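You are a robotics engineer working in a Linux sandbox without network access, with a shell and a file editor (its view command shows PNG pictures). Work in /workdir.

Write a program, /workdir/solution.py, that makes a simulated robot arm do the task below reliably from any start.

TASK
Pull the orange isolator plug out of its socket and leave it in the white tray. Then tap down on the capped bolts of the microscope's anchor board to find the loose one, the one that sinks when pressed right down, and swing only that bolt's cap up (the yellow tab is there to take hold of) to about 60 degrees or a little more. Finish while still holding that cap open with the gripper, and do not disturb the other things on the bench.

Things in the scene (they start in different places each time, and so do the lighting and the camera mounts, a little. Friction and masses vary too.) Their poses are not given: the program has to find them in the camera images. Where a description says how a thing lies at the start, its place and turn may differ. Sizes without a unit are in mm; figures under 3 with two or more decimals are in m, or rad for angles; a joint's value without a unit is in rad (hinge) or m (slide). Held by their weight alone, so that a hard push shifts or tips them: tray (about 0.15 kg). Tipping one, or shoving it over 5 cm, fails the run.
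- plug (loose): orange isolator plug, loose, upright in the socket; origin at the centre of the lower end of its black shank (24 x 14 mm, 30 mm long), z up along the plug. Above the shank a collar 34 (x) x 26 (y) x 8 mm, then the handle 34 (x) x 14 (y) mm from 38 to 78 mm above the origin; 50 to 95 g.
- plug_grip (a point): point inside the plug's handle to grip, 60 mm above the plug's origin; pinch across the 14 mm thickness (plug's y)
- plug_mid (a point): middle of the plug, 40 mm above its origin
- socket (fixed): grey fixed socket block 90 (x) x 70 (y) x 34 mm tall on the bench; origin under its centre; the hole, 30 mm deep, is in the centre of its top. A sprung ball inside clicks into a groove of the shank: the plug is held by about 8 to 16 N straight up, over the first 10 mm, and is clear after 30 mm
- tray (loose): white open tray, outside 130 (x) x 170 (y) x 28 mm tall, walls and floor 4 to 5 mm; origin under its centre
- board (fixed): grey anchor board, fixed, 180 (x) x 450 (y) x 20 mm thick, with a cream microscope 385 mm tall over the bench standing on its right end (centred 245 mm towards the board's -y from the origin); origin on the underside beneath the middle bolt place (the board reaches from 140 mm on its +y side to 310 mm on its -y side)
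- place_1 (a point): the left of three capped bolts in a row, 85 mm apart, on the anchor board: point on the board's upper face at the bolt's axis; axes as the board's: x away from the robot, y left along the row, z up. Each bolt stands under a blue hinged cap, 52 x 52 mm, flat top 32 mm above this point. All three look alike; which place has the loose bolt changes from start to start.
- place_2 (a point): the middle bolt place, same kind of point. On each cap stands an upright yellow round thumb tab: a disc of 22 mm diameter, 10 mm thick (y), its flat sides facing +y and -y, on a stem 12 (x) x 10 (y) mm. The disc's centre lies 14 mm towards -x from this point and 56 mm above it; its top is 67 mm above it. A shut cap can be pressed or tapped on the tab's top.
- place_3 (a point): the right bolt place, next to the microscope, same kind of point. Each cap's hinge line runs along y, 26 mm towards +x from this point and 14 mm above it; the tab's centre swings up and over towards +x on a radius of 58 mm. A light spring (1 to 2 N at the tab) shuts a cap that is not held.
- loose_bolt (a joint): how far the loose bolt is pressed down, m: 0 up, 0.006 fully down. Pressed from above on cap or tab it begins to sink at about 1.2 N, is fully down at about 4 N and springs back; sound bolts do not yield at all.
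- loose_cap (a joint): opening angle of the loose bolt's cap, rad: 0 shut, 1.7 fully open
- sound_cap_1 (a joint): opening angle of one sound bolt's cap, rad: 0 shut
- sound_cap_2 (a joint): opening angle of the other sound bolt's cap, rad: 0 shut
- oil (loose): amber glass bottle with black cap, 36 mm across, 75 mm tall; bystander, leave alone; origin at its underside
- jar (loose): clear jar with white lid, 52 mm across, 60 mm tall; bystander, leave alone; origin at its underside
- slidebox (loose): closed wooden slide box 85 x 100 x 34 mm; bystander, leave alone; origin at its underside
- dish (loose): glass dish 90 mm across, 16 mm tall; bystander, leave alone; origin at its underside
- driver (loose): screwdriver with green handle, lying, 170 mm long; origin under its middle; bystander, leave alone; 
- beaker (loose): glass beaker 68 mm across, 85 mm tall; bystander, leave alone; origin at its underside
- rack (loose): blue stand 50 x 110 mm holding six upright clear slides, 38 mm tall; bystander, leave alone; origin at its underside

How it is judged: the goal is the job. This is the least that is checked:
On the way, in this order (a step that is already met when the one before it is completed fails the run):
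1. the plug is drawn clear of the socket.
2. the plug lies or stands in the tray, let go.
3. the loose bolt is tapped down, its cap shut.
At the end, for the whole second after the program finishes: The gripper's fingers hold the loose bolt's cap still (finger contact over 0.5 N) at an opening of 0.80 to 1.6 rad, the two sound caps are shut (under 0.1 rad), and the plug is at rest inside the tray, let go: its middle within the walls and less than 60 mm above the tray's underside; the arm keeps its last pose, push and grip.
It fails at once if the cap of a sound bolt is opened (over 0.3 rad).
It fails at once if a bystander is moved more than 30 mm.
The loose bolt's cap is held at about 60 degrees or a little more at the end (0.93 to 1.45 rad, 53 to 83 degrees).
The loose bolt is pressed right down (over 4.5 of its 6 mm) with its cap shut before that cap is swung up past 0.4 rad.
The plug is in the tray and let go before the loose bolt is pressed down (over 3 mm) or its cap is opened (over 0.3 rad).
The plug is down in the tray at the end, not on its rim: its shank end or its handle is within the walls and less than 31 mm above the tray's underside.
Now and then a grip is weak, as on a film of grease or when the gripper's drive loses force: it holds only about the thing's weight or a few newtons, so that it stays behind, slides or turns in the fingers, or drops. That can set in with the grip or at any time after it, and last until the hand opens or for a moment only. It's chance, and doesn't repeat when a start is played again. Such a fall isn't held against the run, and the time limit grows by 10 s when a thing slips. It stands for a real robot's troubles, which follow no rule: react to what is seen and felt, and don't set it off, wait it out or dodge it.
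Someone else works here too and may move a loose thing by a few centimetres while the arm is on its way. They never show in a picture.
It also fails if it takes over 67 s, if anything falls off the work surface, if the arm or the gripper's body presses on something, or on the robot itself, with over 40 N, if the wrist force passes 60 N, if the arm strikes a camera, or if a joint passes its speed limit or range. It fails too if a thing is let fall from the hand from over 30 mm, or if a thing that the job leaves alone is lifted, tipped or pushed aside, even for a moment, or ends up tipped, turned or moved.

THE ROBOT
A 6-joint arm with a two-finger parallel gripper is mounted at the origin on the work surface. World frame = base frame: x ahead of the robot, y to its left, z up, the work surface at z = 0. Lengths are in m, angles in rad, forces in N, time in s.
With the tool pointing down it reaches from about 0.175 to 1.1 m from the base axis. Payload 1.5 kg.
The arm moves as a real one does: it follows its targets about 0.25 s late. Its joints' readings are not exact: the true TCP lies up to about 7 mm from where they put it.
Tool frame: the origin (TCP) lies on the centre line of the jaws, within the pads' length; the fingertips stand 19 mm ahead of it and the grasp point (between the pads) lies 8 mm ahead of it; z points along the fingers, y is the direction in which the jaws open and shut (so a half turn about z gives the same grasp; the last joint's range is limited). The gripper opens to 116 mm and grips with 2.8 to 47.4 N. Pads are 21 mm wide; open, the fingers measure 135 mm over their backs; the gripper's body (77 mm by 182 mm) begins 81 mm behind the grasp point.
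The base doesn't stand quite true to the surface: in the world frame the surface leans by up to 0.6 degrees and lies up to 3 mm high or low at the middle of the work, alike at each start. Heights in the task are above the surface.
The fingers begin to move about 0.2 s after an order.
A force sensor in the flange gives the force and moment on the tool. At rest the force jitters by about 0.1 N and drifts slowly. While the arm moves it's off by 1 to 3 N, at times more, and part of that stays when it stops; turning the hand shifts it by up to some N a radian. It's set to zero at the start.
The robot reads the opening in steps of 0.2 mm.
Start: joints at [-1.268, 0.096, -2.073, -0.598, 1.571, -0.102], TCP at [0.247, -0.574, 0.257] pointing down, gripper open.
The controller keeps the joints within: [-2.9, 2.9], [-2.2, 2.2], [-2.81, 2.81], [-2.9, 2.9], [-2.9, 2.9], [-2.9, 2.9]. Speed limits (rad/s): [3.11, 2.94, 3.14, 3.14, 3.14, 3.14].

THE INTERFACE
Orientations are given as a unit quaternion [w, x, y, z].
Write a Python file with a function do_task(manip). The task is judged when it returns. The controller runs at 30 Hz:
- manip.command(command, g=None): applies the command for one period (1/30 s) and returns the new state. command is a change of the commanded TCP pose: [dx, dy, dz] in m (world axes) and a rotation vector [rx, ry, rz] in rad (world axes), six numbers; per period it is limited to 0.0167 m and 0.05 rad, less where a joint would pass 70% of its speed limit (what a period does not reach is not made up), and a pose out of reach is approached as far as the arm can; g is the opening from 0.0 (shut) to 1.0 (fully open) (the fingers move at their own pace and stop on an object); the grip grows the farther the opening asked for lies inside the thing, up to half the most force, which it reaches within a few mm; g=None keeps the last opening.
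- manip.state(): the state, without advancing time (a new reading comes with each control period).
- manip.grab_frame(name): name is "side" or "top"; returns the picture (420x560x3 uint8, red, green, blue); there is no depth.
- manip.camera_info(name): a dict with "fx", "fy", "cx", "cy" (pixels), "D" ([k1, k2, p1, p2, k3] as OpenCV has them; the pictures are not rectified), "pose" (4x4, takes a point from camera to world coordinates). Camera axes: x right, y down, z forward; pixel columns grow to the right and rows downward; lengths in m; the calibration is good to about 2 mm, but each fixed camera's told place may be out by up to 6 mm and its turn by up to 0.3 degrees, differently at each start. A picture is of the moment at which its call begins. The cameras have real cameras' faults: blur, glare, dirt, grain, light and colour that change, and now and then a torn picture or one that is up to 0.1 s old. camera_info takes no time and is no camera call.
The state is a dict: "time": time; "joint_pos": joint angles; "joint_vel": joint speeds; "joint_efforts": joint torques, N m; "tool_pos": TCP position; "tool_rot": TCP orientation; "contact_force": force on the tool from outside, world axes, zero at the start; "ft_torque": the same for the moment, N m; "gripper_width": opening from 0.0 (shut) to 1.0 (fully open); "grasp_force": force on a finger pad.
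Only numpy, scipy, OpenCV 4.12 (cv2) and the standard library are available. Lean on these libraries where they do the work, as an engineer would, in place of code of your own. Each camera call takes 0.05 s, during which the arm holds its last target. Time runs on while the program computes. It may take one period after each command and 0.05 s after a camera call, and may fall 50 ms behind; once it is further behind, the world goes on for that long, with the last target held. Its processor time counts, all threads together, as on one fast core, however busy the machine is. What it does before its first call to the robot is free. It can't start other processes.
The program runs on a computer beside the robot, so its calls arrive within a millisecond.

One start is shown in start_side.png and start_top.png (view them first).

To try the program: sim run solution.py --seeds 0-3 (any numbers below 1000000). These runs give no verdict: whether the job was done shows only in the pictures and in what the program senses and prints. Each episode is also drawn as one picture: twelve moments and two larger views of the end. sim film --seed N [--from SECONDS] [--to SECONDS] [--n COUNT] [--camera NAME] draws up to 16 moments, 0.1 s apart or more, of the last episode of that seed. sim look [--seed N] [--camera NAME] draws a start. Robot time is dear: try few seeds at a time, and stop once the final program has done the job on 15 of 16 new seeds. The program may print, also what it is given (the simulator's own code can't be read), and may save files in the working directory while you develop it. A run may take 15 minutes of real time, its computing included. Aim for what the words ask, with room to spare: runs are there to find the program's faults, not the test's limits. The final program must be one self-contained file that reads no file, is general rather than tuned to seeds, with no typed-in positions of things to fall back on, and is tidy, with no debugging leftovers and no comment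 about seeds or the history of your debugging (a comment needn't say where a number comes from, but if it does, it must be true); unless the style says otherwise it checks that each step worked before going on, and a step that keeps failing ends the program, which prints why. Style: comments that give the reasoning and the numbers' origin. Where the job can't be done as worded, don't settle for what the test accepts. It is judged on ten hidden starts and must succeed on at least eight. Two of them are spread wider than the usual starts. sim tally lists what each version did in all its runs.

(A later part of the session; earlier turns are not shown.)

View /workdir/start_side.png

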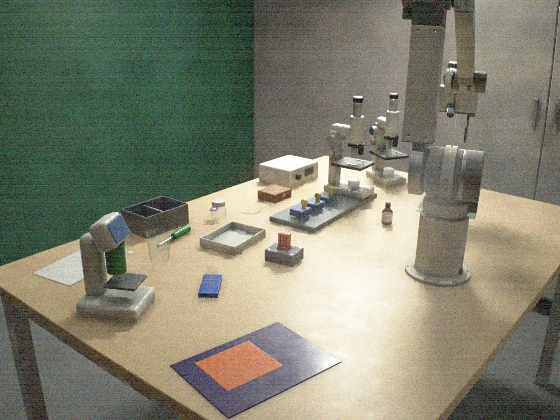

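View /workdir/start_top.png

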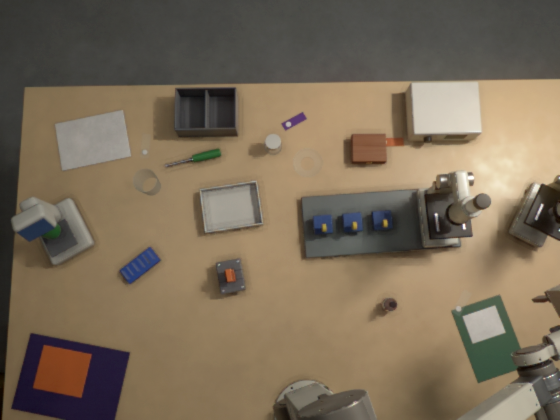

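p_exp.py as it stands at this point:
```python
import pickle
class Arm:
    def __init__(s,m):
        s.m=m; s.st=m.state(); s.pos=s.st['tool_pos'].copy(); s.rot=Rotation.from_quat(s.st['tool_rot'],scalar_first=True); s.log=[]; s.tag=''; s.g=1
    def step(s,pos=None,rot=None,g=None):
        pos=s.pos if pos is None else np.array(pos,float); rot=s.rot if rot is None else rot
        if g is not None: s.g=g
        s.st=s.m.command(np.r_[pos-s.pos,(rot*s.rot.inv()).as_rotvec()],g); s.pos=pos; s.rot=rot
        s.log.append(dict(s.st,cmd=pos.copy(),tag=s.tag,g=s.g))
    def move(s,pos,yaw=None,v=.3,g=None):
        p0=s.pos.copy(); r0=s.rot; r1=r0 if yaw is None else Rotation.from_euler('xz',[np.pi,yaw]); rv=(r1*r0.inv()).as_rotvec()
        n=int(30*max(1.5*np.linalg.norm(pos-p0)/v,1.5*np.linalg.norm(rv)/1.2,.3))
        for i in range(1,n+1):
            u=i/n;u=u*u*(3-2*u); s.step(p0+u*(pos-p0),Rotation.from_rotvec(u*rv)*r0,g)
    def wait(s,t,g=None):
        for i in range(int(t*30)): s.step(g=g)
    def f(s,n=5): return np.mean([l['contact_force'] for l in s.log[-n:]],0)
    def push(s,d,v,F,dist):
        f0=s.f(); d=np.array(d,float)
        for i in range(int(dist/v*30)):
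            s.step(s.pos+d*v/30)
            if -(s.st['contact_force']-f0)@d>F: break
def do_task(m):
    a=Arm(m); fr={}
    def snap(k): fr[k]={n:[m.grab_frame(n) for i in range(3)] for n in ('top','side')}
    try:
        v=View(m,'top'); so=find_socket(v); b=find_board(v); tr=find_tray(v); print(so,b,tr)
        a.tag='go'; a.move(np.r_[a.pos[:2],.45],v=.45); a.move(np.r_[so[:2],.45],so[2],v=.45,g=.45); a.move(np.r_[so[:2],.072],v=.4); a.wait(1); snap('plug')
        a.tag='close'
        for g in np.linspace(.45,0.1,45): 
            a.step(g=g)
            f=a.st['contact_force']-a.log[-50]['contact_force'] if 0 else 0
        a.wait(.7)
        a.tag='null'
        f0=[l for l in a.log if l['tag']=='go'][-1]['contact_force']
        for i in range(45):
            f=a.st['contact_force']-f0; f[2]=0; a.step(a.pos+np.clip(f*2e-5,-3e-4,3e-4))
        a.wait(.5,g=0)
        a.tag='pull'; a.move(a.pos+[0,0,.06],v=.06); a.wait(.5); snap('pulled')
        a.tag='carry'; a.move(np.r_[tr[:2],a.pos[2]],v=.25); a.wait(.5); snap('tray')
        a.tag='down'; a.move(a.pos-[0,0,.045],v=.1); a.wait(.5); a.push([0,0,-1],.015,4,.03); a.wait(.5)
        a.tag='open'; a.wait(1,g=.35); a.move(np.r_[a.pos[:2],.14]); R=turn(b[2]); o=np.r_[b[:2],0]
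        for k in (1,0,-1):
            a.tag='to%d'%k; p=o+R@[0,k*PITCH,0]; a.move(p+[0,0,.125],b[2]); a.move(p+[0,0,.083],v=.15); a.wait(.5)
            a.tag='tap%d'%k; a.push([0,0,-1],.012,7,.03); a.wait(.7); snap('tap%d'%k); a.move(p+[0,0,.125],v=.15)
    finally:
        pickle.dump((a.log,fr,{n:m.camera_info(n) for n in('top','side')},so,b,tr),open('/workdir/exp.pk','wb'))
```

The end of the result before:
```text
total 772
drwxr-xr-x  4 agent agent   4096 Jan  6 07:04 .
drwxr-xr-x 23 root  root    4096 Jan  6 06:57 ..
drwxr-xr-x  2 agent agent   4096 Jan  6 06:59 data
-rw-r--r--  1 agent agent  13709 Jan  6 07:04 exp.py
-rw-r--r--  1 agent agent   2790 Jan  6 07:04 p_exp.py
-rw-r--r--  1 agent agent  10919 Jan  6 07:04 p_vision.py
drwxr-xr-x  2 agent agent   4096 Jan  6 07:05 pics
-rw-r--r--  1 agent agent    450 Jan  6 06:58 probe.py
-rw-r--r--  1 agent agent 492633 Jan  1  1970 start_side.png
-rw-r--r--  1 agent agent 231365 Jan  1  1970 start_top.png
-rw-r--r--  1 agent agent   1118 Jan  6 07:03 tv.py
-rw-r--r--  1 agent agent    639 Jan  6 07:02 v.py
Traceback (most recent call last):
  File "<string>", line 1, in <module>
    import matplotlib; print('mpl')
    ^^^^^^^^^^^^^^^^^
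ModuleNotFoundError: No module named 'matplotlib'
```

```bash
cd /workdir; python3 - <<'E'
s=open('p_exp.py').read()
s=s.replace("s.tag=''; s.g=1","s.tag=''; s.g=1; s.fh=open('/workdir/exp.log','wb',buffering=0)")
s=s.replace("tag=s.tag,g=s.g))","tag=s.tag,g=s.g)); s.fh.write(pickle.dumps(s.log[-1]))")
s=s.replace("@d>F: break","@d>F:\n                s.step(s.pos-d*v*.2); break")
s=s.replace("a.push([0,0,-1],.015,4,.03)","a.push([0,0,-1],.008,3,.03)").replace("a.push([0,0,-1],.012,7,.03)","a.push([0,0,-1],.005,6,.03)")
s=s.replace("def snap(k): fr[k]={n:[m.grab_frame(n) for i in range(3)] for n in ('top','side')}","def snap(k): pickle.dump({n:[m.grab_frame(n) for i in range(3)] for n in ('top','side')},open('/workdir/data/e_%s.pk'%k,'wb'))")
open('p_exp.py','w').write(s)
E
cat p_vision.py p_exp.py > exp.py; sim run exp.py --seeds 3-3
cat > lg.py <<'E'
import pickle,sys,numpy as np
def load(f):
    L=[];h=open(f,'rb')
    while 1:
        try:L.append(pickle.load(h))
        except Exception:return L
if __name__=='__main__':
    L=load(sys.argv[1]);t0,t1,k=map(float,sys.argv[2:5])
    F=lambda v,p:' '.join(p%x for x in v)
    for l in [l for l in L if t0<=l['time']<=t1][::int(k)]:
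        print('%5.2f %-6s'%(l['time'],l['tag'][:8]),F(l['tool_pos']*1e3,'%6.1f'),'| e',F((l['cmd']-l['tool_pos'])*1e3,'%5.1f'),'| F',F(l['contact_force'],'%5.1f'),'| M',F(l['ft_torque'],'%5.2f'),'| g %5.1f w %5.1f %4.1f'%(l['g']*116,l['gripper_width']*116,l['grasp_force']))
E
python3 lg.py exp.log 0 20 3
```

```text
seed 3: ran (43.48 s, 0.1 s of it while the program computed)
  peaks (forces smoothed over 0.04 s; joint_speed as a share of its limit): {'wrist_N': 18.68, 'joint_speed': 0.4}; upsets: ['tray was moved 25 mm at 4.5 s']
  printed:
    tray score 0.13535545766353607
    [ 0.38654735  0.18827733 -0.40378414] [ 0.43821512 -0.16159587 -0.44542495] [ 0.55523063  0.3391041  -0.13653027]
seed 3 drawn, picture: /workdir/pics/film_10_3.png
1 run
 0.28 go      246.6 -573.8  256.7 | e   0.0   0.0   1.5 | F  -0.1  -0.2  -0.1 | M  0.00 -0.01  0.00 | g 116.0 w 116.1  0.0
 0.38 go      246.6 -573.8  256.8 | e   0.0  -0.0  22.0 | F  -0.1   0.4  -0.6 | M  0.01 -0.00  0.00 | g 116.0 w 116.1  0.0
 0.48 go      246.3 -572.9  261.3 | e   0.3  -0.9  54.8 | F   0.2  -0.9  -1.5 | M  0.00 -0.00 -0.00 | g 116.0 w 116.1  0.0
 0.58 go      246.2 -572.8  278.3 | e   0.3  -1.0  82.6 | F  -0.6   0.9  -1.4 | M  0.01 -0.00  0.01 | g 116.0 w 116.1  0.0
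 0.68 go      246.6 -574.0  308.1 | e  -0.1   0.2  96.2 | F   0.0   0.4  -1.2 | M -0.00 -0.01  0.00 | g 116.0 w 116.1  0.0
 0.78 go      247.1 -575.7  346.0 | e  -0.6   1.9  91.0 | F  -0.6   0.1  -2.0 | M -0.00 -0.01  0.02 | g 116.0 w 116.1  0.0
 0.88 go      247.6 -577.0  385.2 | e  -1.0   3.2  64.8 | F   0.3   0.9  -0.0 | M  0.01  0.01 -0.00 | g 116.0 w 116.1  0.0
 0.98 go      247.8 -577.6  417.3 | e  -0.6   7.2  32.7 | F   0.3  -0.0   0.4 | M -0.01 -0.00  0.00 | g  52.2 w 116.1  0.0
 1.08 go      247.4 -576.5  436.2 | e   1.6  15.8  13.8 | F   0.1  -0.8  -0.5 | M -0.01 -0.00 -0.00 | g  52.2 w 116.1  0.0
 1.18 go      246.6 -571.7  443.6 | e   5.3  26.7   6.4 | F  -0.3  -0.9  -1.5 | M -0.00  0.03  0.01 | g  52.2 w 107.9  0.0
 1.28 go      248.4 -564.2  450.4 | e   7.3  40.1  -0.4 | F   0.1  -1.0  -0.2 | M -0.04  0.01  0.00 | g  52.2 w  95.4  0.0
 1.38 go      251.6 -550.0  453.0 | e   8.8  51.6  -3.0 | F  -0.4  -1.2   0.7 | M -0.05  0.01  0.01 | g  52.2 w  82.4  0.0
 1.48 go      255.3 -529.8  452.4 | e  10.6  61.4  -2.4 | F   0.5  -0.8  -1.1 | M -0.02  0.02  0.00 | g  52.2 w  69.3  0.0
 1.58 go      260.0 -506.1  452.8 | e  12.2  71.4  -2.8 | F  -1.2  -1.1   0.3 | M -0.04  0.02 -0.01 | g  52.2 w  56.6  0.0
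 1.68 go      265.4 -478.3  453.6 | e  13.5  80.4  -3.6 | F   1.0  -0.5   0.3 | M -0.03  0.02 -0.00 | g  52.2 w  52.8  0.0
 1.78 go      271.7 -446.5  454.0 | e  14.5  88.1  -4.0 | F  -0.1  -0.6  -0.6 | M -0.01  0.02 -0.01 | g  52.2 w  52.2  0.0
 1.88 go      278.5 -411.3  454.3 | e  15.2  94.4  -4.3 | F  -0.7  -1.4  -2.0 | M -0.02  0.02 -0.01 | g  52.2 w  52.2  0.0
 1.98 go      286.0 -373.3  454.6 | e  15.6  99.4  -4.6 | F   0.2  -0.6  -0.2 | M -0.02  0.01  0.00 | g  52.2 w  52.2  0.0
 2.08 go      294.0 -333.0  454.7 | e  15.8 103.2  -4.7 | F  -1.6   0.2   0.3 | M -0.01  0.02 -0.01 | g  52.2 w  52.2  0.0
 2.18 go      302.3 -291.0  454.7 | e  15.6 105.7  -4.7 | F  -0.7  -0.3  -0.8 | M  0.01  0.01 -0.02 | g  52.2 w  52.2  0.0
 2.28 go      310.8 -247.9  454.6 | e  15.3 107.0  -4.6 | F   0.4   0.2  -0.1 | M  0.00  0.02 -0.01 | g  52.2 w  52.2  0.0
 2.38 go      319.4 -204.2  454.4 | e  14.7 107.0  -4.4 | F  -1.5   0.8   1.0 | M  0.01  0.02 -0.01 | g  52.2 w  52.2  0.0
 2.48 go      327.9 -160.5  454.1 | e  14.1 105.9  -4.1 | F  -1.1  -0.7  -0.6 | M  0.01  0.00 -0.02 | g  52.2 w  52.2  0.0
 2.58 go      336.1 -117.2  453.9 | e  13.4 103.5  -3.9 | F  -0.3  -0.4  -1.8 | M  0.04  0.00 -0.01 | g  52.2 w  52.2  0.0
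 2.68 go      343.9  -75.0  453.7 | e  12.6  99.9  -3.7 | F  -0.5   0.1  -1.5 | M  0.01  0.00 -0.01 | g  52.2 w  52.2  0.0
 2.78 go      350.2  -34.0  453.5 | e  12.9  94.7  -3.5 | F  -0.8  -0.9   0.1 | M  0.01  0.00 -0.00 | g  52.2 w  52.2  0.0
 2.88 go      353.8    5.3  450.5 | e  15.3  88.0  -0.5 | F  -1.5  -0.2  -0.6 | M  0.01  0.02  0.00 | g  52.2 w  52.2  0.0
 2.98 go      358.8   41.3  447.7 | e  15.5  80.6   2.3 | F  -1.1   0.2  -0.9 | M  0.01 -0.01 -0.01 | g  52.2 w  52.2  0.0
 3.08 go      364.3   74.2  447.6 | e  14.5  71.8   2.4 | F  -2.9   0.3  -1.1 | M  0.03  0.00 -0.00 | g  52.2 w  52.2  0.0
 3.18 go      369.1  103.8  447.9 | e  13.2  61.5   2.1 | F  -1.6   0.6  -0.7 | M  0.04  0.01 -0.01 | g  52.2 w  52.2  0.0
 3.28 go      373.1  129.3  447.9 | e  11.8  49.8   2.1 | F  -0.3   0.3  -0.4 | M  0.04 -0.01 -0.00 | g  52.2 w  52.2  0.0
 3.38 go      376.2  150.2  447.8 | e  10.0  36.5   2.2 | F  -1.9  -0.0  -0.4 | M  0.05  0.01 -0.00 | g  52.2 w  52.2  0.0
 3.48 go      378.5  166.0  447.7 | e   8.0  22.3   1.7 | F  -1.1   0.9  -0.1 | M  0.05  0.00 -0.01 | g  52.2 w  52.2  0.0
 3.58 go      381.0  176.4  448.2 | e   5.6  11.9  -7.8 | F  -2.1   0.7  -0.3 | M  0.03  0.01 -0.00 | g  52.2 w  52.2  0.0
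 3.68 go      383.9  182.0  447.5 | e   2.6   6.2 -25.5 | F  -1.4   0.2  -0.6 | M  0.02  0.03 -0.01 | g  52.2 w  52.2  0.0
 3.78 go      387.9  185.4  445.2 | e  -1.3   2.8 -49.3 | F  -1.1   0.2   1.8 | M  0.01  0.02  0.01 | g  52.2 w  52.2  0.0
 3.88 go      389.2  186.9  430.3 | e  -2.7   1.4 -66.5 | F  -1.4   0.8   0.8 | M  0.00  0.02 -0.01 | g  52.2 w  52.2  0.0
 3.98 go      389.6  187.6  406.7 | e  -3.1   0.7 -79.5 | F  -1.2  -0.5   0.9 | M -0.00  0.03 -0.01 | g  52.2 w  52.2  0.0
 4.08 go      390.6  188.1  378.0 | e  -4.1   0.1 -90.1 | F  -1.7   0.6   0.7 | M  0.01  0.04 -0.01 | g  52.2 w  52.2  0.0
 4.18 go      391.8  188.6  344.5 | e  -5.3  -0.4 -97.0 | F  -0.6   0.7  -0.9 | M  0.01  0.02 -0.01 | g  52.2 w  52.2  0.0
 4.28 go      393.0  189.1  307.3 | e  -6.4  -0.8 -99.7 | F  -0.7   0.4   0.4 | M  0.01  0.04  0.01 | g  52.2 w  52.2  0.0
 4.38 go      393.9  189.4  268.3 | e  -7.4  -1.1 -98.3 | F  -1.8  -0.2  -0.0 | M -0.00  0.03 -0.01 | g  52.2 w  52.2  0.0
 4.48 go      394.5  189.6  228.9 | e  -8.0  -1.3 -92.7 | F  -1.3   1.1   0.3 | M -0.00  0.02  0.00 | g  52.2 w  52.2  0.0
 4.58 go      394.5  189.6  191.1 | e  -8.0  -1.3 -83.2 | F  -1.0   0.7   0.5 | M  0.00  0.00 -0.01 | g  52.2 w  52.2  0.0
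 4.68 go      393.9  189.4  156.5 | e  -7.3  -1.1 -69.7 | F  -0.9   0.2  -0.1 | M  0.01  0.03  0.01 | g  52.2 w  52.2  0.0
 4.78 go      392.7  189.0  126.7 | e  -6.2  -0.7 -52.2 | F  -1.3  -0.4  -0.6 | M -0.00  0.02  0.01 | g  52.2 w  52.2  0.0
 4.88 go      391.2  188.5  103.4 | e  -4.6  -0.3 -31.4 | F  -1.4   1.1  -0.9 | M  0.01  0.02 -0.00 | g  52.2 w  52.2  0.0
 4.98 go      389.7  188.1   88.1 | e  -3.1   0.2 -16.1 | F  -1.8   0.6  -1.3 | M -0.00  0.03 -0.00 | g  52.2 w  52.2  0.0
 5.08 go      389.1  187.9   80.4 | e  -2.5   0.4  -8.4 | F  -0.9  -0.2  -0.3 | M  0.02  0.01  0.00 | g  52.2 w  52.2  0.0
 5.18 go      389.0  187.9   77.3 | e  -2.4   0.4  -5.3 | F  -1.3   0.4  -0.5 | M  0.00  0.02 -0.01 | g  52.2 w  52.2  0.0
 5.28 go      388.5  188.0   75.9 | e  -1.9   0.3  -3.9 | F  -1.1   0.4  -0.7 | M  0.01  0.02  0.00 | g  52.2 w  52.2  0.0
 5.38 go      387.9  188.0   74.9 | e  -1.3   0.2  -2.9 | F  -1.0   0.3  -0.2 | M  0.00  0.02  0.00 | g  52.2 w  52.2  0.0
 5.48 go      387.4  188.1   74.2 | e  -0.9   0.2  -2.2 | F  -1.2   0.2   0.0 | M  0.01  0.01  0.01 | g  52.2 w  52.2  0.0
 5.58 go      387.1  188.0   73.6 | e  -0.6   0.3  -1.6 | F  -1.0   0.5  -0.1 | M  0.01  0.00 -0.00 | g  52.2 w  52.2  0.0
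 5.68 go      387.0  188.0   73.3 | e  -0.4   0.3  -1.3 | F  -1.1   0.4  -0.1 | M  0.02  0.02 -0.00 | g  52.2 w  52.2  0.0
 5.78 go      386.8  187.9   73.1 | e  -0.3   0.4  -1.1 | F  -0.8   0.3  -0.1 | M  0.00 -0.01 -0.00 | g  52.2 w  52.2  0.0
 6.18 close   386.7  187.9   72.8 | e  -0.1   0.4  -0.8 | F  -0.8   0.4   0.0 | M  0.01  0.01  0.00 | g  52.2 w  52.2  0.0
 6.28 close   386.7  187.9   72.8 | e  -0.1   0.4  -0.8 | F  -0.7   0.4  -0.2 | M -0.00  0.02  0.01 | g  49.4 w  52.2  0.0
 6.38 close   386.7  187.9   72.8 | e  -0.1   0.4  -0.8 | F  -0.9   0.3   0.0 | M  0.01  0.02  0.01 | g  46.7 w  52.2  0.0
 6.48 close   386.7  187.9   72.8 | e  -0.1   0.4  -0.8 | F  -1.1   0.5   0.1 | M  0.01  0.02 -0.00 | g  43.9 w  50.2  0.0
 6.58 close   386.7  187.9   72.8 | e  -0.1   0.4  -0.8 | F  -0.9   0.5  -0.1 | M -0.01  0.01 -0.01 | g  41.1 w  47.5  0.0
 6.68 close   386.7  187.9   72.8 | e  -0.1   0.4  -0.8 | F  -1.1   0.6  -0.1 | M  0.01  0.02 -0.01 | g  38.4 w  44.8  0.0
 6.78 close   386.7  187.9   72.8 | e  -0.1   0.4  -0.8 | F  -0.9   0.3   0.1 | M  0.00  0.01  0.01 | g  35.6 w  42.0  0.0
 6.88 close   386.7  187.9   72.8 | e  -0.1   0.4  -0.8 | F  -0.9   0.4  -0.0 | M  0.01  0.01 -0.00 | g  32.8 w  39.3  0.0
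 6.98 close   386.7  187.9   72.8 | e  -0.1   0.4  -0.8 | F  -0.9   0.7  -0.0 | M  0.01  0.00 -0.01 | g  30.1 w  36.5  0.0
 7.08 close   386.7  187.9   72.8 | e  -0.1   0.4  -0.8 | F  -0.9   0.5  -0.1 | M  0.01  0.00 -0.01 | g  27.3 w  33.8  0.0
 7.18 close   386.7  187.9   72.8 | e  -0.1   0.4  -0.8 | F  -0.8   0.6  -0.2 | M  0.01  0.00  0.01 | g  24.5 w  31.0  0.0
 7.28 close   386.7  187.9   72.8 | e  -0.1   0.4  -0.8 | F  -0.9   0.3   0.1 | M  0.00  0.00 -0.01 | g  21.8 w  28.1  0.0
 7.38 close   386.7  187.9   72.8 | e  -0.1   0.4  -0.8 | F  -1.0   0.5  -0.0 | M  0.00  0.00  0.01 | g  19.0 w  25.5  0.0
 7.48 close   386.7  187.9   72.8 | e  -0.1   0.4  -0.8 | F  -1.1   0.3  -0.1 | M  0.03  0.03  0.01 | g  16.2 w  22.6  0.0
 7.58 close   386.7  187.9   72.8 | e  -0.1   0.4  -0.8 | F  -0.9   0.4  -0.1 | M  0.01  0.02  0.00 | g  13.4 w  19.9  0.0
 7.68 close   386.7  187.9   72.8 | e  -0.1   0.4  -0.8 | F  -1.1   0.7   0.2 | M -0.00  0.01 -0.01 | g  11.6 w  17.1  0.0
 7.78 close   386.7  187.9   72.8 | e  -0.1   0.4  -0.8 | F  -0.8   0.4   0.1 | M  0.03  0.00  0.00 | g  11.6 w  14.4  0.1
 7.88 close   386.7  187.9   72.8 | e  -0.1   0.4  -0.8 | F  -0.9   0.2   0.4 | M -0.01  0.03  0.00 | g  11.6 w  13.9 23.7
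 7.98 close   386.7  187.9   72.8 | e  -0.1   0.4  -0.8 | F  -1.1   0.4  -0.0 | M -0.02  0.01 -0.01 | g  11.6 w  13.9 23.7
 8.08 close   386.7  187.9   72.8 | e  -0.1   0.4  -0.8 | F  -0.9   0.1  -0.1 | M -0.02  0.02  0.01 | g  11.6 w  13.9 23.7
 8.18 close   386.7  187.9   72.8 | e  -0.1   0.4  -0.8 | F  -0.8   0.1   0.2 | M -0.01  0.01  0.00 | g  11.6 w  13.9 23.7
 8.28 close   386.7  187.9   72.8 | e  -0.1   0.4  -0.8 | F  -0.8   0.6   0.2 | M -0.01  0.02 -0.00 | g  11.6 w  13.9 23.7
 8.38 null    386.7  187.9   72.8 | e  -0.1   0.4  -0.8 | F  -1.1   0.3   0.2 | M -0.04  0.01 -0.01 | g  11.6 w  13.9 23.7
 8.48 null    386.7  187.9   72.8 | e  -0.1   0.4  -0.8 | F  -0.8   0.4   0.0 | M -0.02  0.01  0.01 | g  11.6 w  13.9 23.7
 8.58 null    386.7  187.9   72.8 | e  -0.1   0.4  -0.8 | F  -1.0   0.4   0.1 | M -0.03  0.01 -0.00 | g  11.6 w  13.9 23.7
 8.68 null    386.7  187.9   72.8 | e  -0.1   0.4  -0.8 | F  -1.0   0.7   0.1 | M -0.02  0.02 -0.00 | g  11.6 w  13.9 23.7
 8.78 null    386.7  187.9   72.8 | e  -0.1   0.4  -0.8 | F  -0.9   0.5   0.3 | M -0.03  0.02 -0.01 | g  11.6 w  13.9 23.7
 8.88 null    386.7  187.9   72.8 | e  -0.1   0.4  -0.8 | F  -1.1   0.2   0.0 | M -0.02  0.01 -0.01 | g  11.6 w  13.9 23.7
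 8.98 null    386.7  187.9   72.8 | e  -0.2   0.3  -0.8 | F  -0.9   0.3   0.1 | M -0.02  0.02  0.01 | g  11.6 w  13.9 23.7
 9.08 null    386.7  187.9   72.8 | e  -0.2   0.3  -0.8 | F  -0.9   0.4   0.0 | M -0.02  0.02 -0.01 | g  11.6 w  13.9 23.7
 9.18 null    386.7  187.9   72.8 | e  -0.2   0.3  -0.8 | F  -1.0   0.2  -0.1 | M -0.02  0.03 -0.01 | g  11.6 w  13.9 23.7
 9.28 null    386.7  187.9   72.8 | e  -0.2   0.3  -0.8 | F  -0.8   0.2   0.0 | M -0.03  0.02  0.01 | g  11.6 w  13.9 23.7
 9.38 null    386.7  187.9   72.8 | e  -0.2   0.3  -0.8 | F  -0.8   0.3  -0.0 | M -0.03  0.03  0.00 | g  11.6 w  13.9 23.7
 9.48 null    386.7  187.9   72.8 | e  -0.2   0.3  -0.8 | F  -1.1   0.4   0.3 | M -0.03  0.02  0.00 | g  11.6 w  13.9 23.7
 9.58 null    386.7  187.9   72.8 | e  -0.2   0.3  -0.8 | F  -0.7   0.4  -0.0 | M -0.02  0.02  0.01 | g  11.6 w  13.9 23.7
 9.68 null    386.7  187.9   72.8 | e  -0.2   0.2  -0.8 | F  -1.0   0.5  -0.0 | M -0.02  0.01 -0.00 | g  11.6 w  13.9 23.7
 9.78 null    386.7  187.9   72.8 | e  -0.2   0.2  -0.8 | F  -0.9   0.4   0.1 | M -0.02  0.02 -0.01 | g  11.6 w  13.9 23.7
 9.88 null    386.7  187.9   72.8 | e  -0.2   0.2  -0.8 | F  -1.0   0.2   0.4 | M -0.01  0.02  0.01 | g   0.0 w  13.9 23.7
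 9.98 null    386.7  187.9   72.8 | e  -0.2   0.2  -0.8 | F  -0.9   0.2   0.2 | M -0.02  0.02 -0.01 | g   0.0 w  13.9 23.7
10.08 null    386.6  187.9   72.8 | e  -0.2   0.2  -0.8 | F  -0.6   0.5   0.5 | M  0.03 -0.07  0.01 | g   0.0 w  13.9 23.7
10.18 null    386.5  187.8   72.8 | e  -0.1   0.3  -0.8 | F  -0.4   0.7   1.4 | M  0.05 -0.10 -0.00 | g   0.0 w  13.9 23.7
10.28 null    386.5  187.8   72.8 | e  -0.1   0.3  -0.8 | F  -0.6   0.6   1.5 | M  0.05 -0.09  0.01 | g   0.0 w  13.9 23.7
10.38 pull    386.5  187.8   72.8 | e  -0.1   0.3  -0.7 | F  -0.6   0.5   1.4 | M  0.03 -0.10  0.01 | g   0.0 w  13.9 23.7
10.48 pull    386.5  187.8   72.8 | e  -0.1   0.3   0.5 | F  -0.5   0.5   1.3 | M  0.04 -0.08 -0.01 | g   0.0 w  13.9 23.7
10.58 pull    386.5  187.8   72.8 | e  -0.1   0.3   3.1 | F  -0.1   0.6   1.4 | M  0.04 -0.09  0.01 | g   0.0 w  13.9 23.7
10.68 pull    386.4  187.8   73.1 | e   0.0   0.3   6.5 | F  -0.9   0.4  -1.2 | M  0.00 -0.02 -0.01 | g   0.0 w  13.9 23.7
10.78 pull    385.9  187.8   75.0 | e   0.6   0.3   9.2 | F   1.2   5.4  -7.1 | M  1.21 -0.63 -0.09 | g   0.0 w  13.9 23.7
10.88 pull    385.7  187.8   78.4 | e   0.8   0.3  11.0 | F   4.5   6.0 -11.9 | M  1.44 -1.41 -0.12 | g   0.0 w  13.9 23.8
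10.98 pull    385.6  187.7   82.5 | e   0.8   0.4  12.5 | F   5.0   5.8 -10.2 | M  1.44 -1.51 -0.12 | g   0.0 w  13.9 23.8
11.08 pull    385.5  187.7   87.4 | e   0.9   0.4  13.6 | F   4.2   6.0  -4.6 | M  1.37 -1.36 -0.09 | g   0.0 w  13.9 23.8
11.18 pull    385.2  187.6   92.7 | e   1.2   0.5  14.3 | F   5.1   6.2  -4.2 | M  1.39 -1.57 -0.08 | g   0.0 w  13.9 23.8
11.28 pull    384.6  187.4   98.0 | e   1.9   0.7  14.8 | F   5.8   5.4  -4.7 | M  1.40 -1.91 -0.08 | g   0.0 w  13.9 23.9
11.38 pull    383.9  186.9  103.2 | e   2.6   1.2  15.0 | F   1.6  -3.0   1.0 | M -0.65 -0.27  0.00 | g   0.0 w  13.9 23.6
11.48 pull    381.5  186.2  107.0 | e   5.0   1.9  16.0 | F  -2.5   0.4  -2.3 | M  0.01  0.07  0.00 | g   0.0 w  13.9 23.6
11.58 pull    382.6  186.5  113.3 | e   3.8   1.6  13.7 | F  -1.9   0.6  -1.1 | M  0.00  0.02 -0.01 | g   0.0 w  13.9 23.6
11.68 pull    384.8  187.2  119.9 | e   1.6   0.9  10.0 | F  -1.4   0.4  -1.5 | M  0.01  0.01 -0.01 | g   0.0 w  13.9 23.6
11.78 pull    386.0  187.6  125.0 | e   0.5   0.5   6.7 | F  -1.9   0.1  -1.5 | M  0.01  0.02 -0.01 | g   0.0 w  13.9 23.6
11.88 pull    386.3  187.7  128.4 | e   0.2   0.4   3.6 | F  -0.9   0.5  -1.2 | M  0.00  0.02 -0.00 | g   0.0 w  13.9 23.6
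11.98 pull    386.4  187.7  130.6 | e   0.1   0.4   1.4 | F  -0.9   0.7  -1.6 | M -0.00  0.01 -0.00 | g   0.0 w  13.9 23.6
12.08 pull    386.4  187.7  131.6 | e   0.1   0.4   0.4 | F  -1.4   0.4  -1.4 | M  0.02  0.03 -0.00 | g   0.0 w  13.9 23.6
12.18 pull    386.4  187.7  132.0 | e   0.1   0.4  -0.0 | F  -1.5   0.3  -1.4 | M  0.01  0.03 -0.00 | g   0.0 w  13.9 23.6
12.28 pull    386.4  187.7  132.3 | e   0.1   0.4  -0.3 | F  -1.3   0.3  -1.5 | M  0.01  0.02 -0.00 | g   0.0 w  13.9 23.6
12.68 carry   386.5  187.8  132.7 | e   0.3   0.6  -0.7 | F  -1.3   0.3  -1.7 | M  0.02  0.02  0.00 | g   0.0 w  13.9 23.6
12.78 carry   386.6  187.8  132.8 | e   4.5   4.5  -0.8 | F  -1.6   0.3  -1.7 | M -0.01  0.03  0.00 | g   0.0 w  13.9 23.6
12.88 carry   388.6  188.4  134.2 | e  11.6  12.0  -2.2 | F  -1.6   0.4  -1.6 | M  0.01  0.05 -0.01 | g   0.0 w  13.9 23.6
12.98 carry   393.5  191.2  135.2 | e  19.4  20.5  -3.2 | F  -1.4  -0.0  -1.1 | M -0.01  0.04 -0.01 | g   0.0 w  13.9 23.6
13.08 carry   401.0  198.0  134.6 | e  27.4  27.5  -2.6 | F  -2.1  -0.4  -1.0 | M -0.02  0.06  0.00 | g   0.0 w  13.9 23.6
13.18 carry   411.8  208.3  133.9 | e  34.1  33.0  -1.9 | F  -1.9   0.0  -1.5 | M -0.03  0.05 -0.01 | g   0.0 w  13.9 23.6
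13.28 carry   425.9  220.9  134.0 | e  38.6  37.1  -2.0 | F  -2.0  -1.1  -0.7 | M -0.00  0.04  0.00 | g   0.0 w  13.9 23.6
13.38 carry   442.0  235.1  134.1 | e  41.5  39.8  -2.1 | F  -1.5  -0.8  -0.1 | M -0.03  0.05 -0.01 | g   0.0 w  13.9 23.6
13.48 carry   459.5  250.6  134.1 | e  42.3  40.7  -2.1 | F  -0.8   0.0  -1.1 | M -0.01  0.02 -0.01 | g   0.0 w  13.9 23.6
13.58 carry   477.7  266.8  134.1 | e  41.1  39.7  -2.1 | F  -2.2  -0.1  -2.9 | M  0.00  0.01  0.00 | g   0.0 w  13.9 23.6
13.68 carry   495.6  282.9  134.0 | e  37.9  36.7  -2.0 | F  -1.5  -0.1  -1.0 | M -0.00  0.01 -0.02 | g   0.0 w  13.9 23.6
13.78 carry   512.4  298.0  133.9 | e  32.5  31.9  -1.9 | F  -1.6  -0.6   0.1 | M  0.02  0.00 -0.01 | g   0.0 w  13.9 23.6
13.88 carry   527.4  311.5  133.8 | e  25.2  25.2  -1.8 | F  -1.7  -0.3  -0.9 | M  0.02  0.01 -0.01 | g   0.0 w  13.9 23.6
13.98 carry   539.5  322.6  133.7 | e  15.7  16.5  -1.7 | F  -2.0   0.8  -1.0 | M  0.04 -0.02  0.00 | g   0.0 w  13.9 23.6
14.08 carry   547.9  330.3  133.5 | e   7.3   8.8  -1.5 | F  -2.0   0.9  -1.0 | M  0.05 -0.04 -0.01 | g   0.0 w  13.9 23.6
14.18 carry   551.8  334.5  133.2 | e   3.4   4.6  -1.2 | F  -1.7   0.6  -1.0 | M  0.02  0.00 -0.01 | g   0.0 w  13.9 23.6
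14.28 carry   553.3  336.4  132.9 | e   1.9   2.7  -0.9 | F  -1.3   0.3  -1.2 | M  0.00  0.01 -0.01 | g   0.0 w  13.9 23.6
14.38 carry   554.1  337.4  132.9 | e   1.1   1.7  -0.9 | F  -1.4   0.2  -1.1 | M  0.01  0.03 -0.01 | g   0.0 w  13.9 23.6
14.48 carry   554.7  337.9  133.0 | e   0.6   1.2  -1.0 | F  -1.5   0.1  -1.4 | M  0.00  0.02 -0.00 | g   0.0 w  13.9 23.6
14.88 down    555.3  338.6  132.8 | e  -0.0   0.5  -3.5 | F  -2.2   0.3  -1.2 | M  0.01  0.03 -0.01 | g   0.0 w  13.9 23.6
14.98 down    555.1  338.6  132.0 | e   0.1   0.5  -9.7 | F  -1.7   0.2  -0.8 | M  0.01  0.03  0.00 | g   0.0 w  13.9 23.6
15.08 down    554.6  338.4  128.7 | e   0.6   0.7 -15.9 | F  -2.2  -0.3  -1.0 | M -0.02  0.05 -0.01 | g   0.0 w  13.9 23.6
15.18 down    556.2  339.1  124.2 | e  -1.0  -0.0 -21.4 | F  -1.1   0.7  -0.0 | M  0.01 -0.00  0.01 | g   0.0 w  13.9 23.6
15.28 down    557.5  339.8  117.3 | e  -2.3  -0.7 -23.3 | F  -1.8   0.1  -0.9 | M -0.01  0.02 -0.01 | g   0.0 w  13.9 23.6
15.38 down    558.5  340.2  109.2 | e  -3.2  -1.1 -20.9 | F  -0.7   0.7  -0.6 | M  0.01  0.00 -0.01 | g   0.0 w  13.9 23.6
15.48 down    557.4  339.7  100.2 | e  -2.2  -0.6 -13.2 | F  -1.0   0.6  -1.0 | M  0.01  0.01 -0.00 | g   0.0 w  13.9 23.6
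15.58 down    555.9  339.0   93.4 | e  -0.7   0.1  -6.4 | F  -1.6   0.9  -1.4 | M  0.01  0.01 -0.00 | g   0.0 w  13.9 23.6
15.68 down    555.4  338.8   90.3 | e  -0.2   0.3  -3.3 | F  -1.0   0.5  -0.9 | M -0.01  0.01  0.00 | g   0.0 w  13.9 23.6
15.78 down    555.6  338.9   89.4 | e  -0.4   0.2  -2.4 | F  -0.7   0.4  -0.8 | M  0.00  0.00  0.01 | g   0.0 w  13.9 23.6
15.88 down    555.7  338.9   89.0 | e  -0.5   0.2  -2.0 | F  -1.0   0.3  -0.7 | M  0.01  0.02  0.00 | g   0.0 w  13.9 23.6
15.98 down    555.6  338.9   88.6 | e  -0.4   0.2  -1.9 | F  -0.8  -0.1  -0.5 | M -0.00  0.02 -0.01 | g   0.0 w  13.9 23.6
16.08 down    555.5  338.8   88.3 | e  -0.3   0.3  -2.3 | F  -1.1   0.4  -1.0 | M -0.00  0.01 -0.00 | g   0.0 w  13.9 23.6
16.18 down    555.5  338.8   87.8 | e  -0.3   0.3  -2.6 | F  -1.0  -0.1  -0.7 | M  0.01  0.02 -0.00 | g   0.0 w  13.9 23.6
16.28 down    555.4  338.8   87.0 | e  -0.2   0.3  -2.7 | F  -1.0   0.2  -0.4 | M  0.02  0.02 -0.02 | g   0.0 w  13.9 23.6
16.38 down    555.4  338.7   86.2 | e  -0.1   0.4  -2.7 | F  -1.2   0.2  -0.7 | M -0.00  0.02 -0.01 | g   0.0 w  13.9 23.6
16.48 down    555.3  338.7   85.4 | e  -0.1   0.4  -2.7 | F  -1.2   0.3  -0.7 | M  0.01  0.02 -0.01 | g   0.0 w  13.9 23.6
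16.58 down    555.3  338.7   84.6 | e  -0.1   0.4  -2.7 | F  -1.7   0.4  -0.9 | M -0.00  0.02 -0.00 | g   0.0 w  13.9 23.6
16.68 down    555.3  338.7   83.8 | e  -0.1   0.4  -2.7 | F  -1.4   0.2  -0.9 | M  0.01  0.03  0.00 | g   0.0 w  13.9 23.6
16.78 down    555.3  338.7   83.0 | e  -0.1   0.4  -2.7 | F  -1.4   0.4  -1.0 | M  0.01  0.02 -0.01 | g   0.0 w  13.9 23.6
16.88 down    555.3  338.7   82.2 | e  -0.1   0.4  -2.7 | F  -1.6   0.4  -1.2 | M  0.01  0.01 -0.00 | g   0.0 w  13.9 23.6
16.98 down    555.3  338.7   81.4 | e  -0.1   0.4  -2.7 | F  -1.6   0.4  -0.8 | M  0.01  0.01 -0.01 | g   0.0 w  13.9 23.6
17.08 down    555.3  338.7   80.6 | e  -0.1   0.4  -2.7 | F  -1.3   0.8  -0.6 | M  0.00  0.01 -0.00 | g   0.0 w  13.9 23.6
17.18 down    555.3  338.7   79.8 | e  -0.1   0.4  -2.7 | F  -1.1   0.8  -0.9 | M  0.01  0.01 -0.01 | g   0.0 w  13.9 23.6
17.28 down    555.3  338.7   79.0 | e  -0.1   0.4  -2.7 | F  -1.2   0.3  -1.1 | M  0.01  0.02 -0.01 | g   0.0 w  13.9 23.6
17.38 down    555.3  338.7   78.2 | e  -0.1   0.4  -2.7 | F  -1.5   0.4  -0.7 | M -0.00  0.00 -0.00 | g   0.0 w  13.9 23.6
17.48 down    555.3  338.7   77.4 | e  -0.1   0.4  -2.7 | F  -1.4   0.4  -0.7 | M -0.00  0.01 -0.00 | g   0.0 w  13.9 23.6
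17.58 down    555.3  338.7   76.6 | e  -0.1   0.4  -2.7 | F  -1.4   0.5  -0.9 | M  0.00  0.01 -0.00 | g   0.0 w  13.9 23.6
17.68 down    555.3  338.7   75.8 | e  -0.1   0.4  -2.7 | F  -1.1   0.5  -0.4 | M  0.00  0.01 -0.00 | g   0.0 w  13.9 23.6
17.78 down    555.3  338.7   75.0 | e  -0.1   0.4  -2.7 | F  -1.2   0.6  -0.8 | M  0.01  0.02  0.00 | g   0.0 w  13.9 23.6
17.88 down    555.3  338.7   74.2 | e  -0.1   0.4  -2.7 | F  -1.1   0.5  -1.0 | M  0.00  0.01  0.01 | g   0.0 w  13.9 23.6
17.98 down    555.3  338.7   73.4 | e  -0.1   0.4  -2.7 | F  -1.3   0.4  -0.8 | M  0.01  0.01 -0.01 | g   0.0 w  13.9 23.6
18.08 down    555.5  338.8   72.9 | e  -0.3   0.3  -2.9 | F  -2.6  -0.7   5.3 | M -0.28  0.43  0.01 | g   0.0 w  13.9 23.6
18.18 down    555.9  339.0   72.8 | e  -0.7   0.1  -1.3 | F  -3.4  -1.0   8.3 | M -0.23  0.73 -0.01 | g   0.0 w  13.9 23.7
18.28 down    555.9  339.0   72.8 | e  -0.7   0.1  -1.3 | F  -3.4  -0.7   7.8 | M -0.22  0.68 -0.00 | g   0.0 w  13.9 23.6
18.38 down    555.9  339.0   72.8 | e  -0.7   0.1  -1.3 | F  -3.1  -1.0   7.9 | M -0.22  0.68  0.01 | g   0.0 w  13.9 23.7
18.48 down    555.9  339.0   72.8 | e  -0.7   0.1  -1.3 | F  -3.2  -0.7   7.7 | M -0.23  0.69  0.00 | g   0.0 w  13.9 23.6
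18.58 down    555.9  339.0   72.8 | e  -0.7   0.1  -1.3 | F  -3.2  -1.0   7.7 | M -0.22  0.68  0.00 | g   0.0 w  13.9 23.7
18.68 open    555.9  339.0   72.8 | e  -0.7   0.1  -1.3 | F  -3.2  -0.8   7.9 | M -0.22  0.68  0.01 | g  40.6 w  13.9 23.7
18.78 open    555.9  339.0   72.8 | e  -0.7   0.1  -1.3 | F  -3.1  -0.8   7.7 | M -0.22  0.68  0.02 | g  40.6 w  13.9 23.7
18.88 open    555.8  339.0   72.8 | e  -0.6   0.1  -1.2 | F  -0.7   0.4   0.5 | M  0.01 -0.00 -0.01 | g  40.6 w  18.2  0.0
18.98 open    555.8  338.9   72.7 | e  -0.6   0.2  -1.2 | F  -1.3   0.4   0.1 | M  0.00  0.02 -0.02 | g  40.6 w  30.2  0.0
19.08 open    555.8  338.9   72.7 | e  -0.6   0.2  -1.2 | F  -1.3   0.1  -0.0 | M -0.01  0.01 -0.00 | g  40.6 w  39.1  0.0
19.18 open    555.8  338.9   72.7 | e  -0.6   0.2  -1.2 | F  -1.4   0.1   0.1 | M -0.00  0.01 -0.01 | g  40.6 w  40.5  0.0
19.28 open    555.8  338.9   72.7 | e  -0.6   0.2  -1.2 | F  -1.3   0.2  -0.1 | M  0.00  0.02 -0.00 | g  40.6 w  40.7  0.0
19.38 open    555.8  338.9   72.7 | e  -0.6   0.2  -1.2 | F  -1.3   0.2  -0.0 | M  0.00  0.03 -0.01 | g  40.6 w  40.7  0.0
19.48 open    555.8  338.9   72.7 | e  -0.6   0.2  -1.2 | F  -1.3   0.2   0.0 | M -0.00  0.02  0.01 | g  40.6 w  40.7  0.0
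19.58 open    555.8  338.9   72.7 | e  -0.6   0.2  -1.2 | F  -1.3   0.3  -0.1 | M  0.01  0.02 -0.00 | g  40.6 w  40.7  0.0
19.68 open    555.5  338.7   72.4 | e  -0.3   0.4   6.2 | F  -1.1   0.4   0.3 | M  0.01  0.01 -0.01 | g  40.6 w  40.7  0.0
19.78 open    554.5  338.2   71.7 | e   0.8   0.9  34.0 | F  -0.9  -0.5  -0.8 | M -0.01  0.02 -0.00 | g  40.6 w  40.7  0.0
19.88 open    552.4  337.2   77.9 | e   2.8   1.9  55.0 | F  -1.5   0.8  -1.9 | M  0.01  0.02  0.00 | g  40.6 w  40.7  0.0
19.98 to1     551.5  336.8   95.7 | e   3.7   2.0  44.3 | F  -1.9   0.4   0.1 | M  0.00  0.01  0.00 | g  40.6 w  40.7  0.0
```

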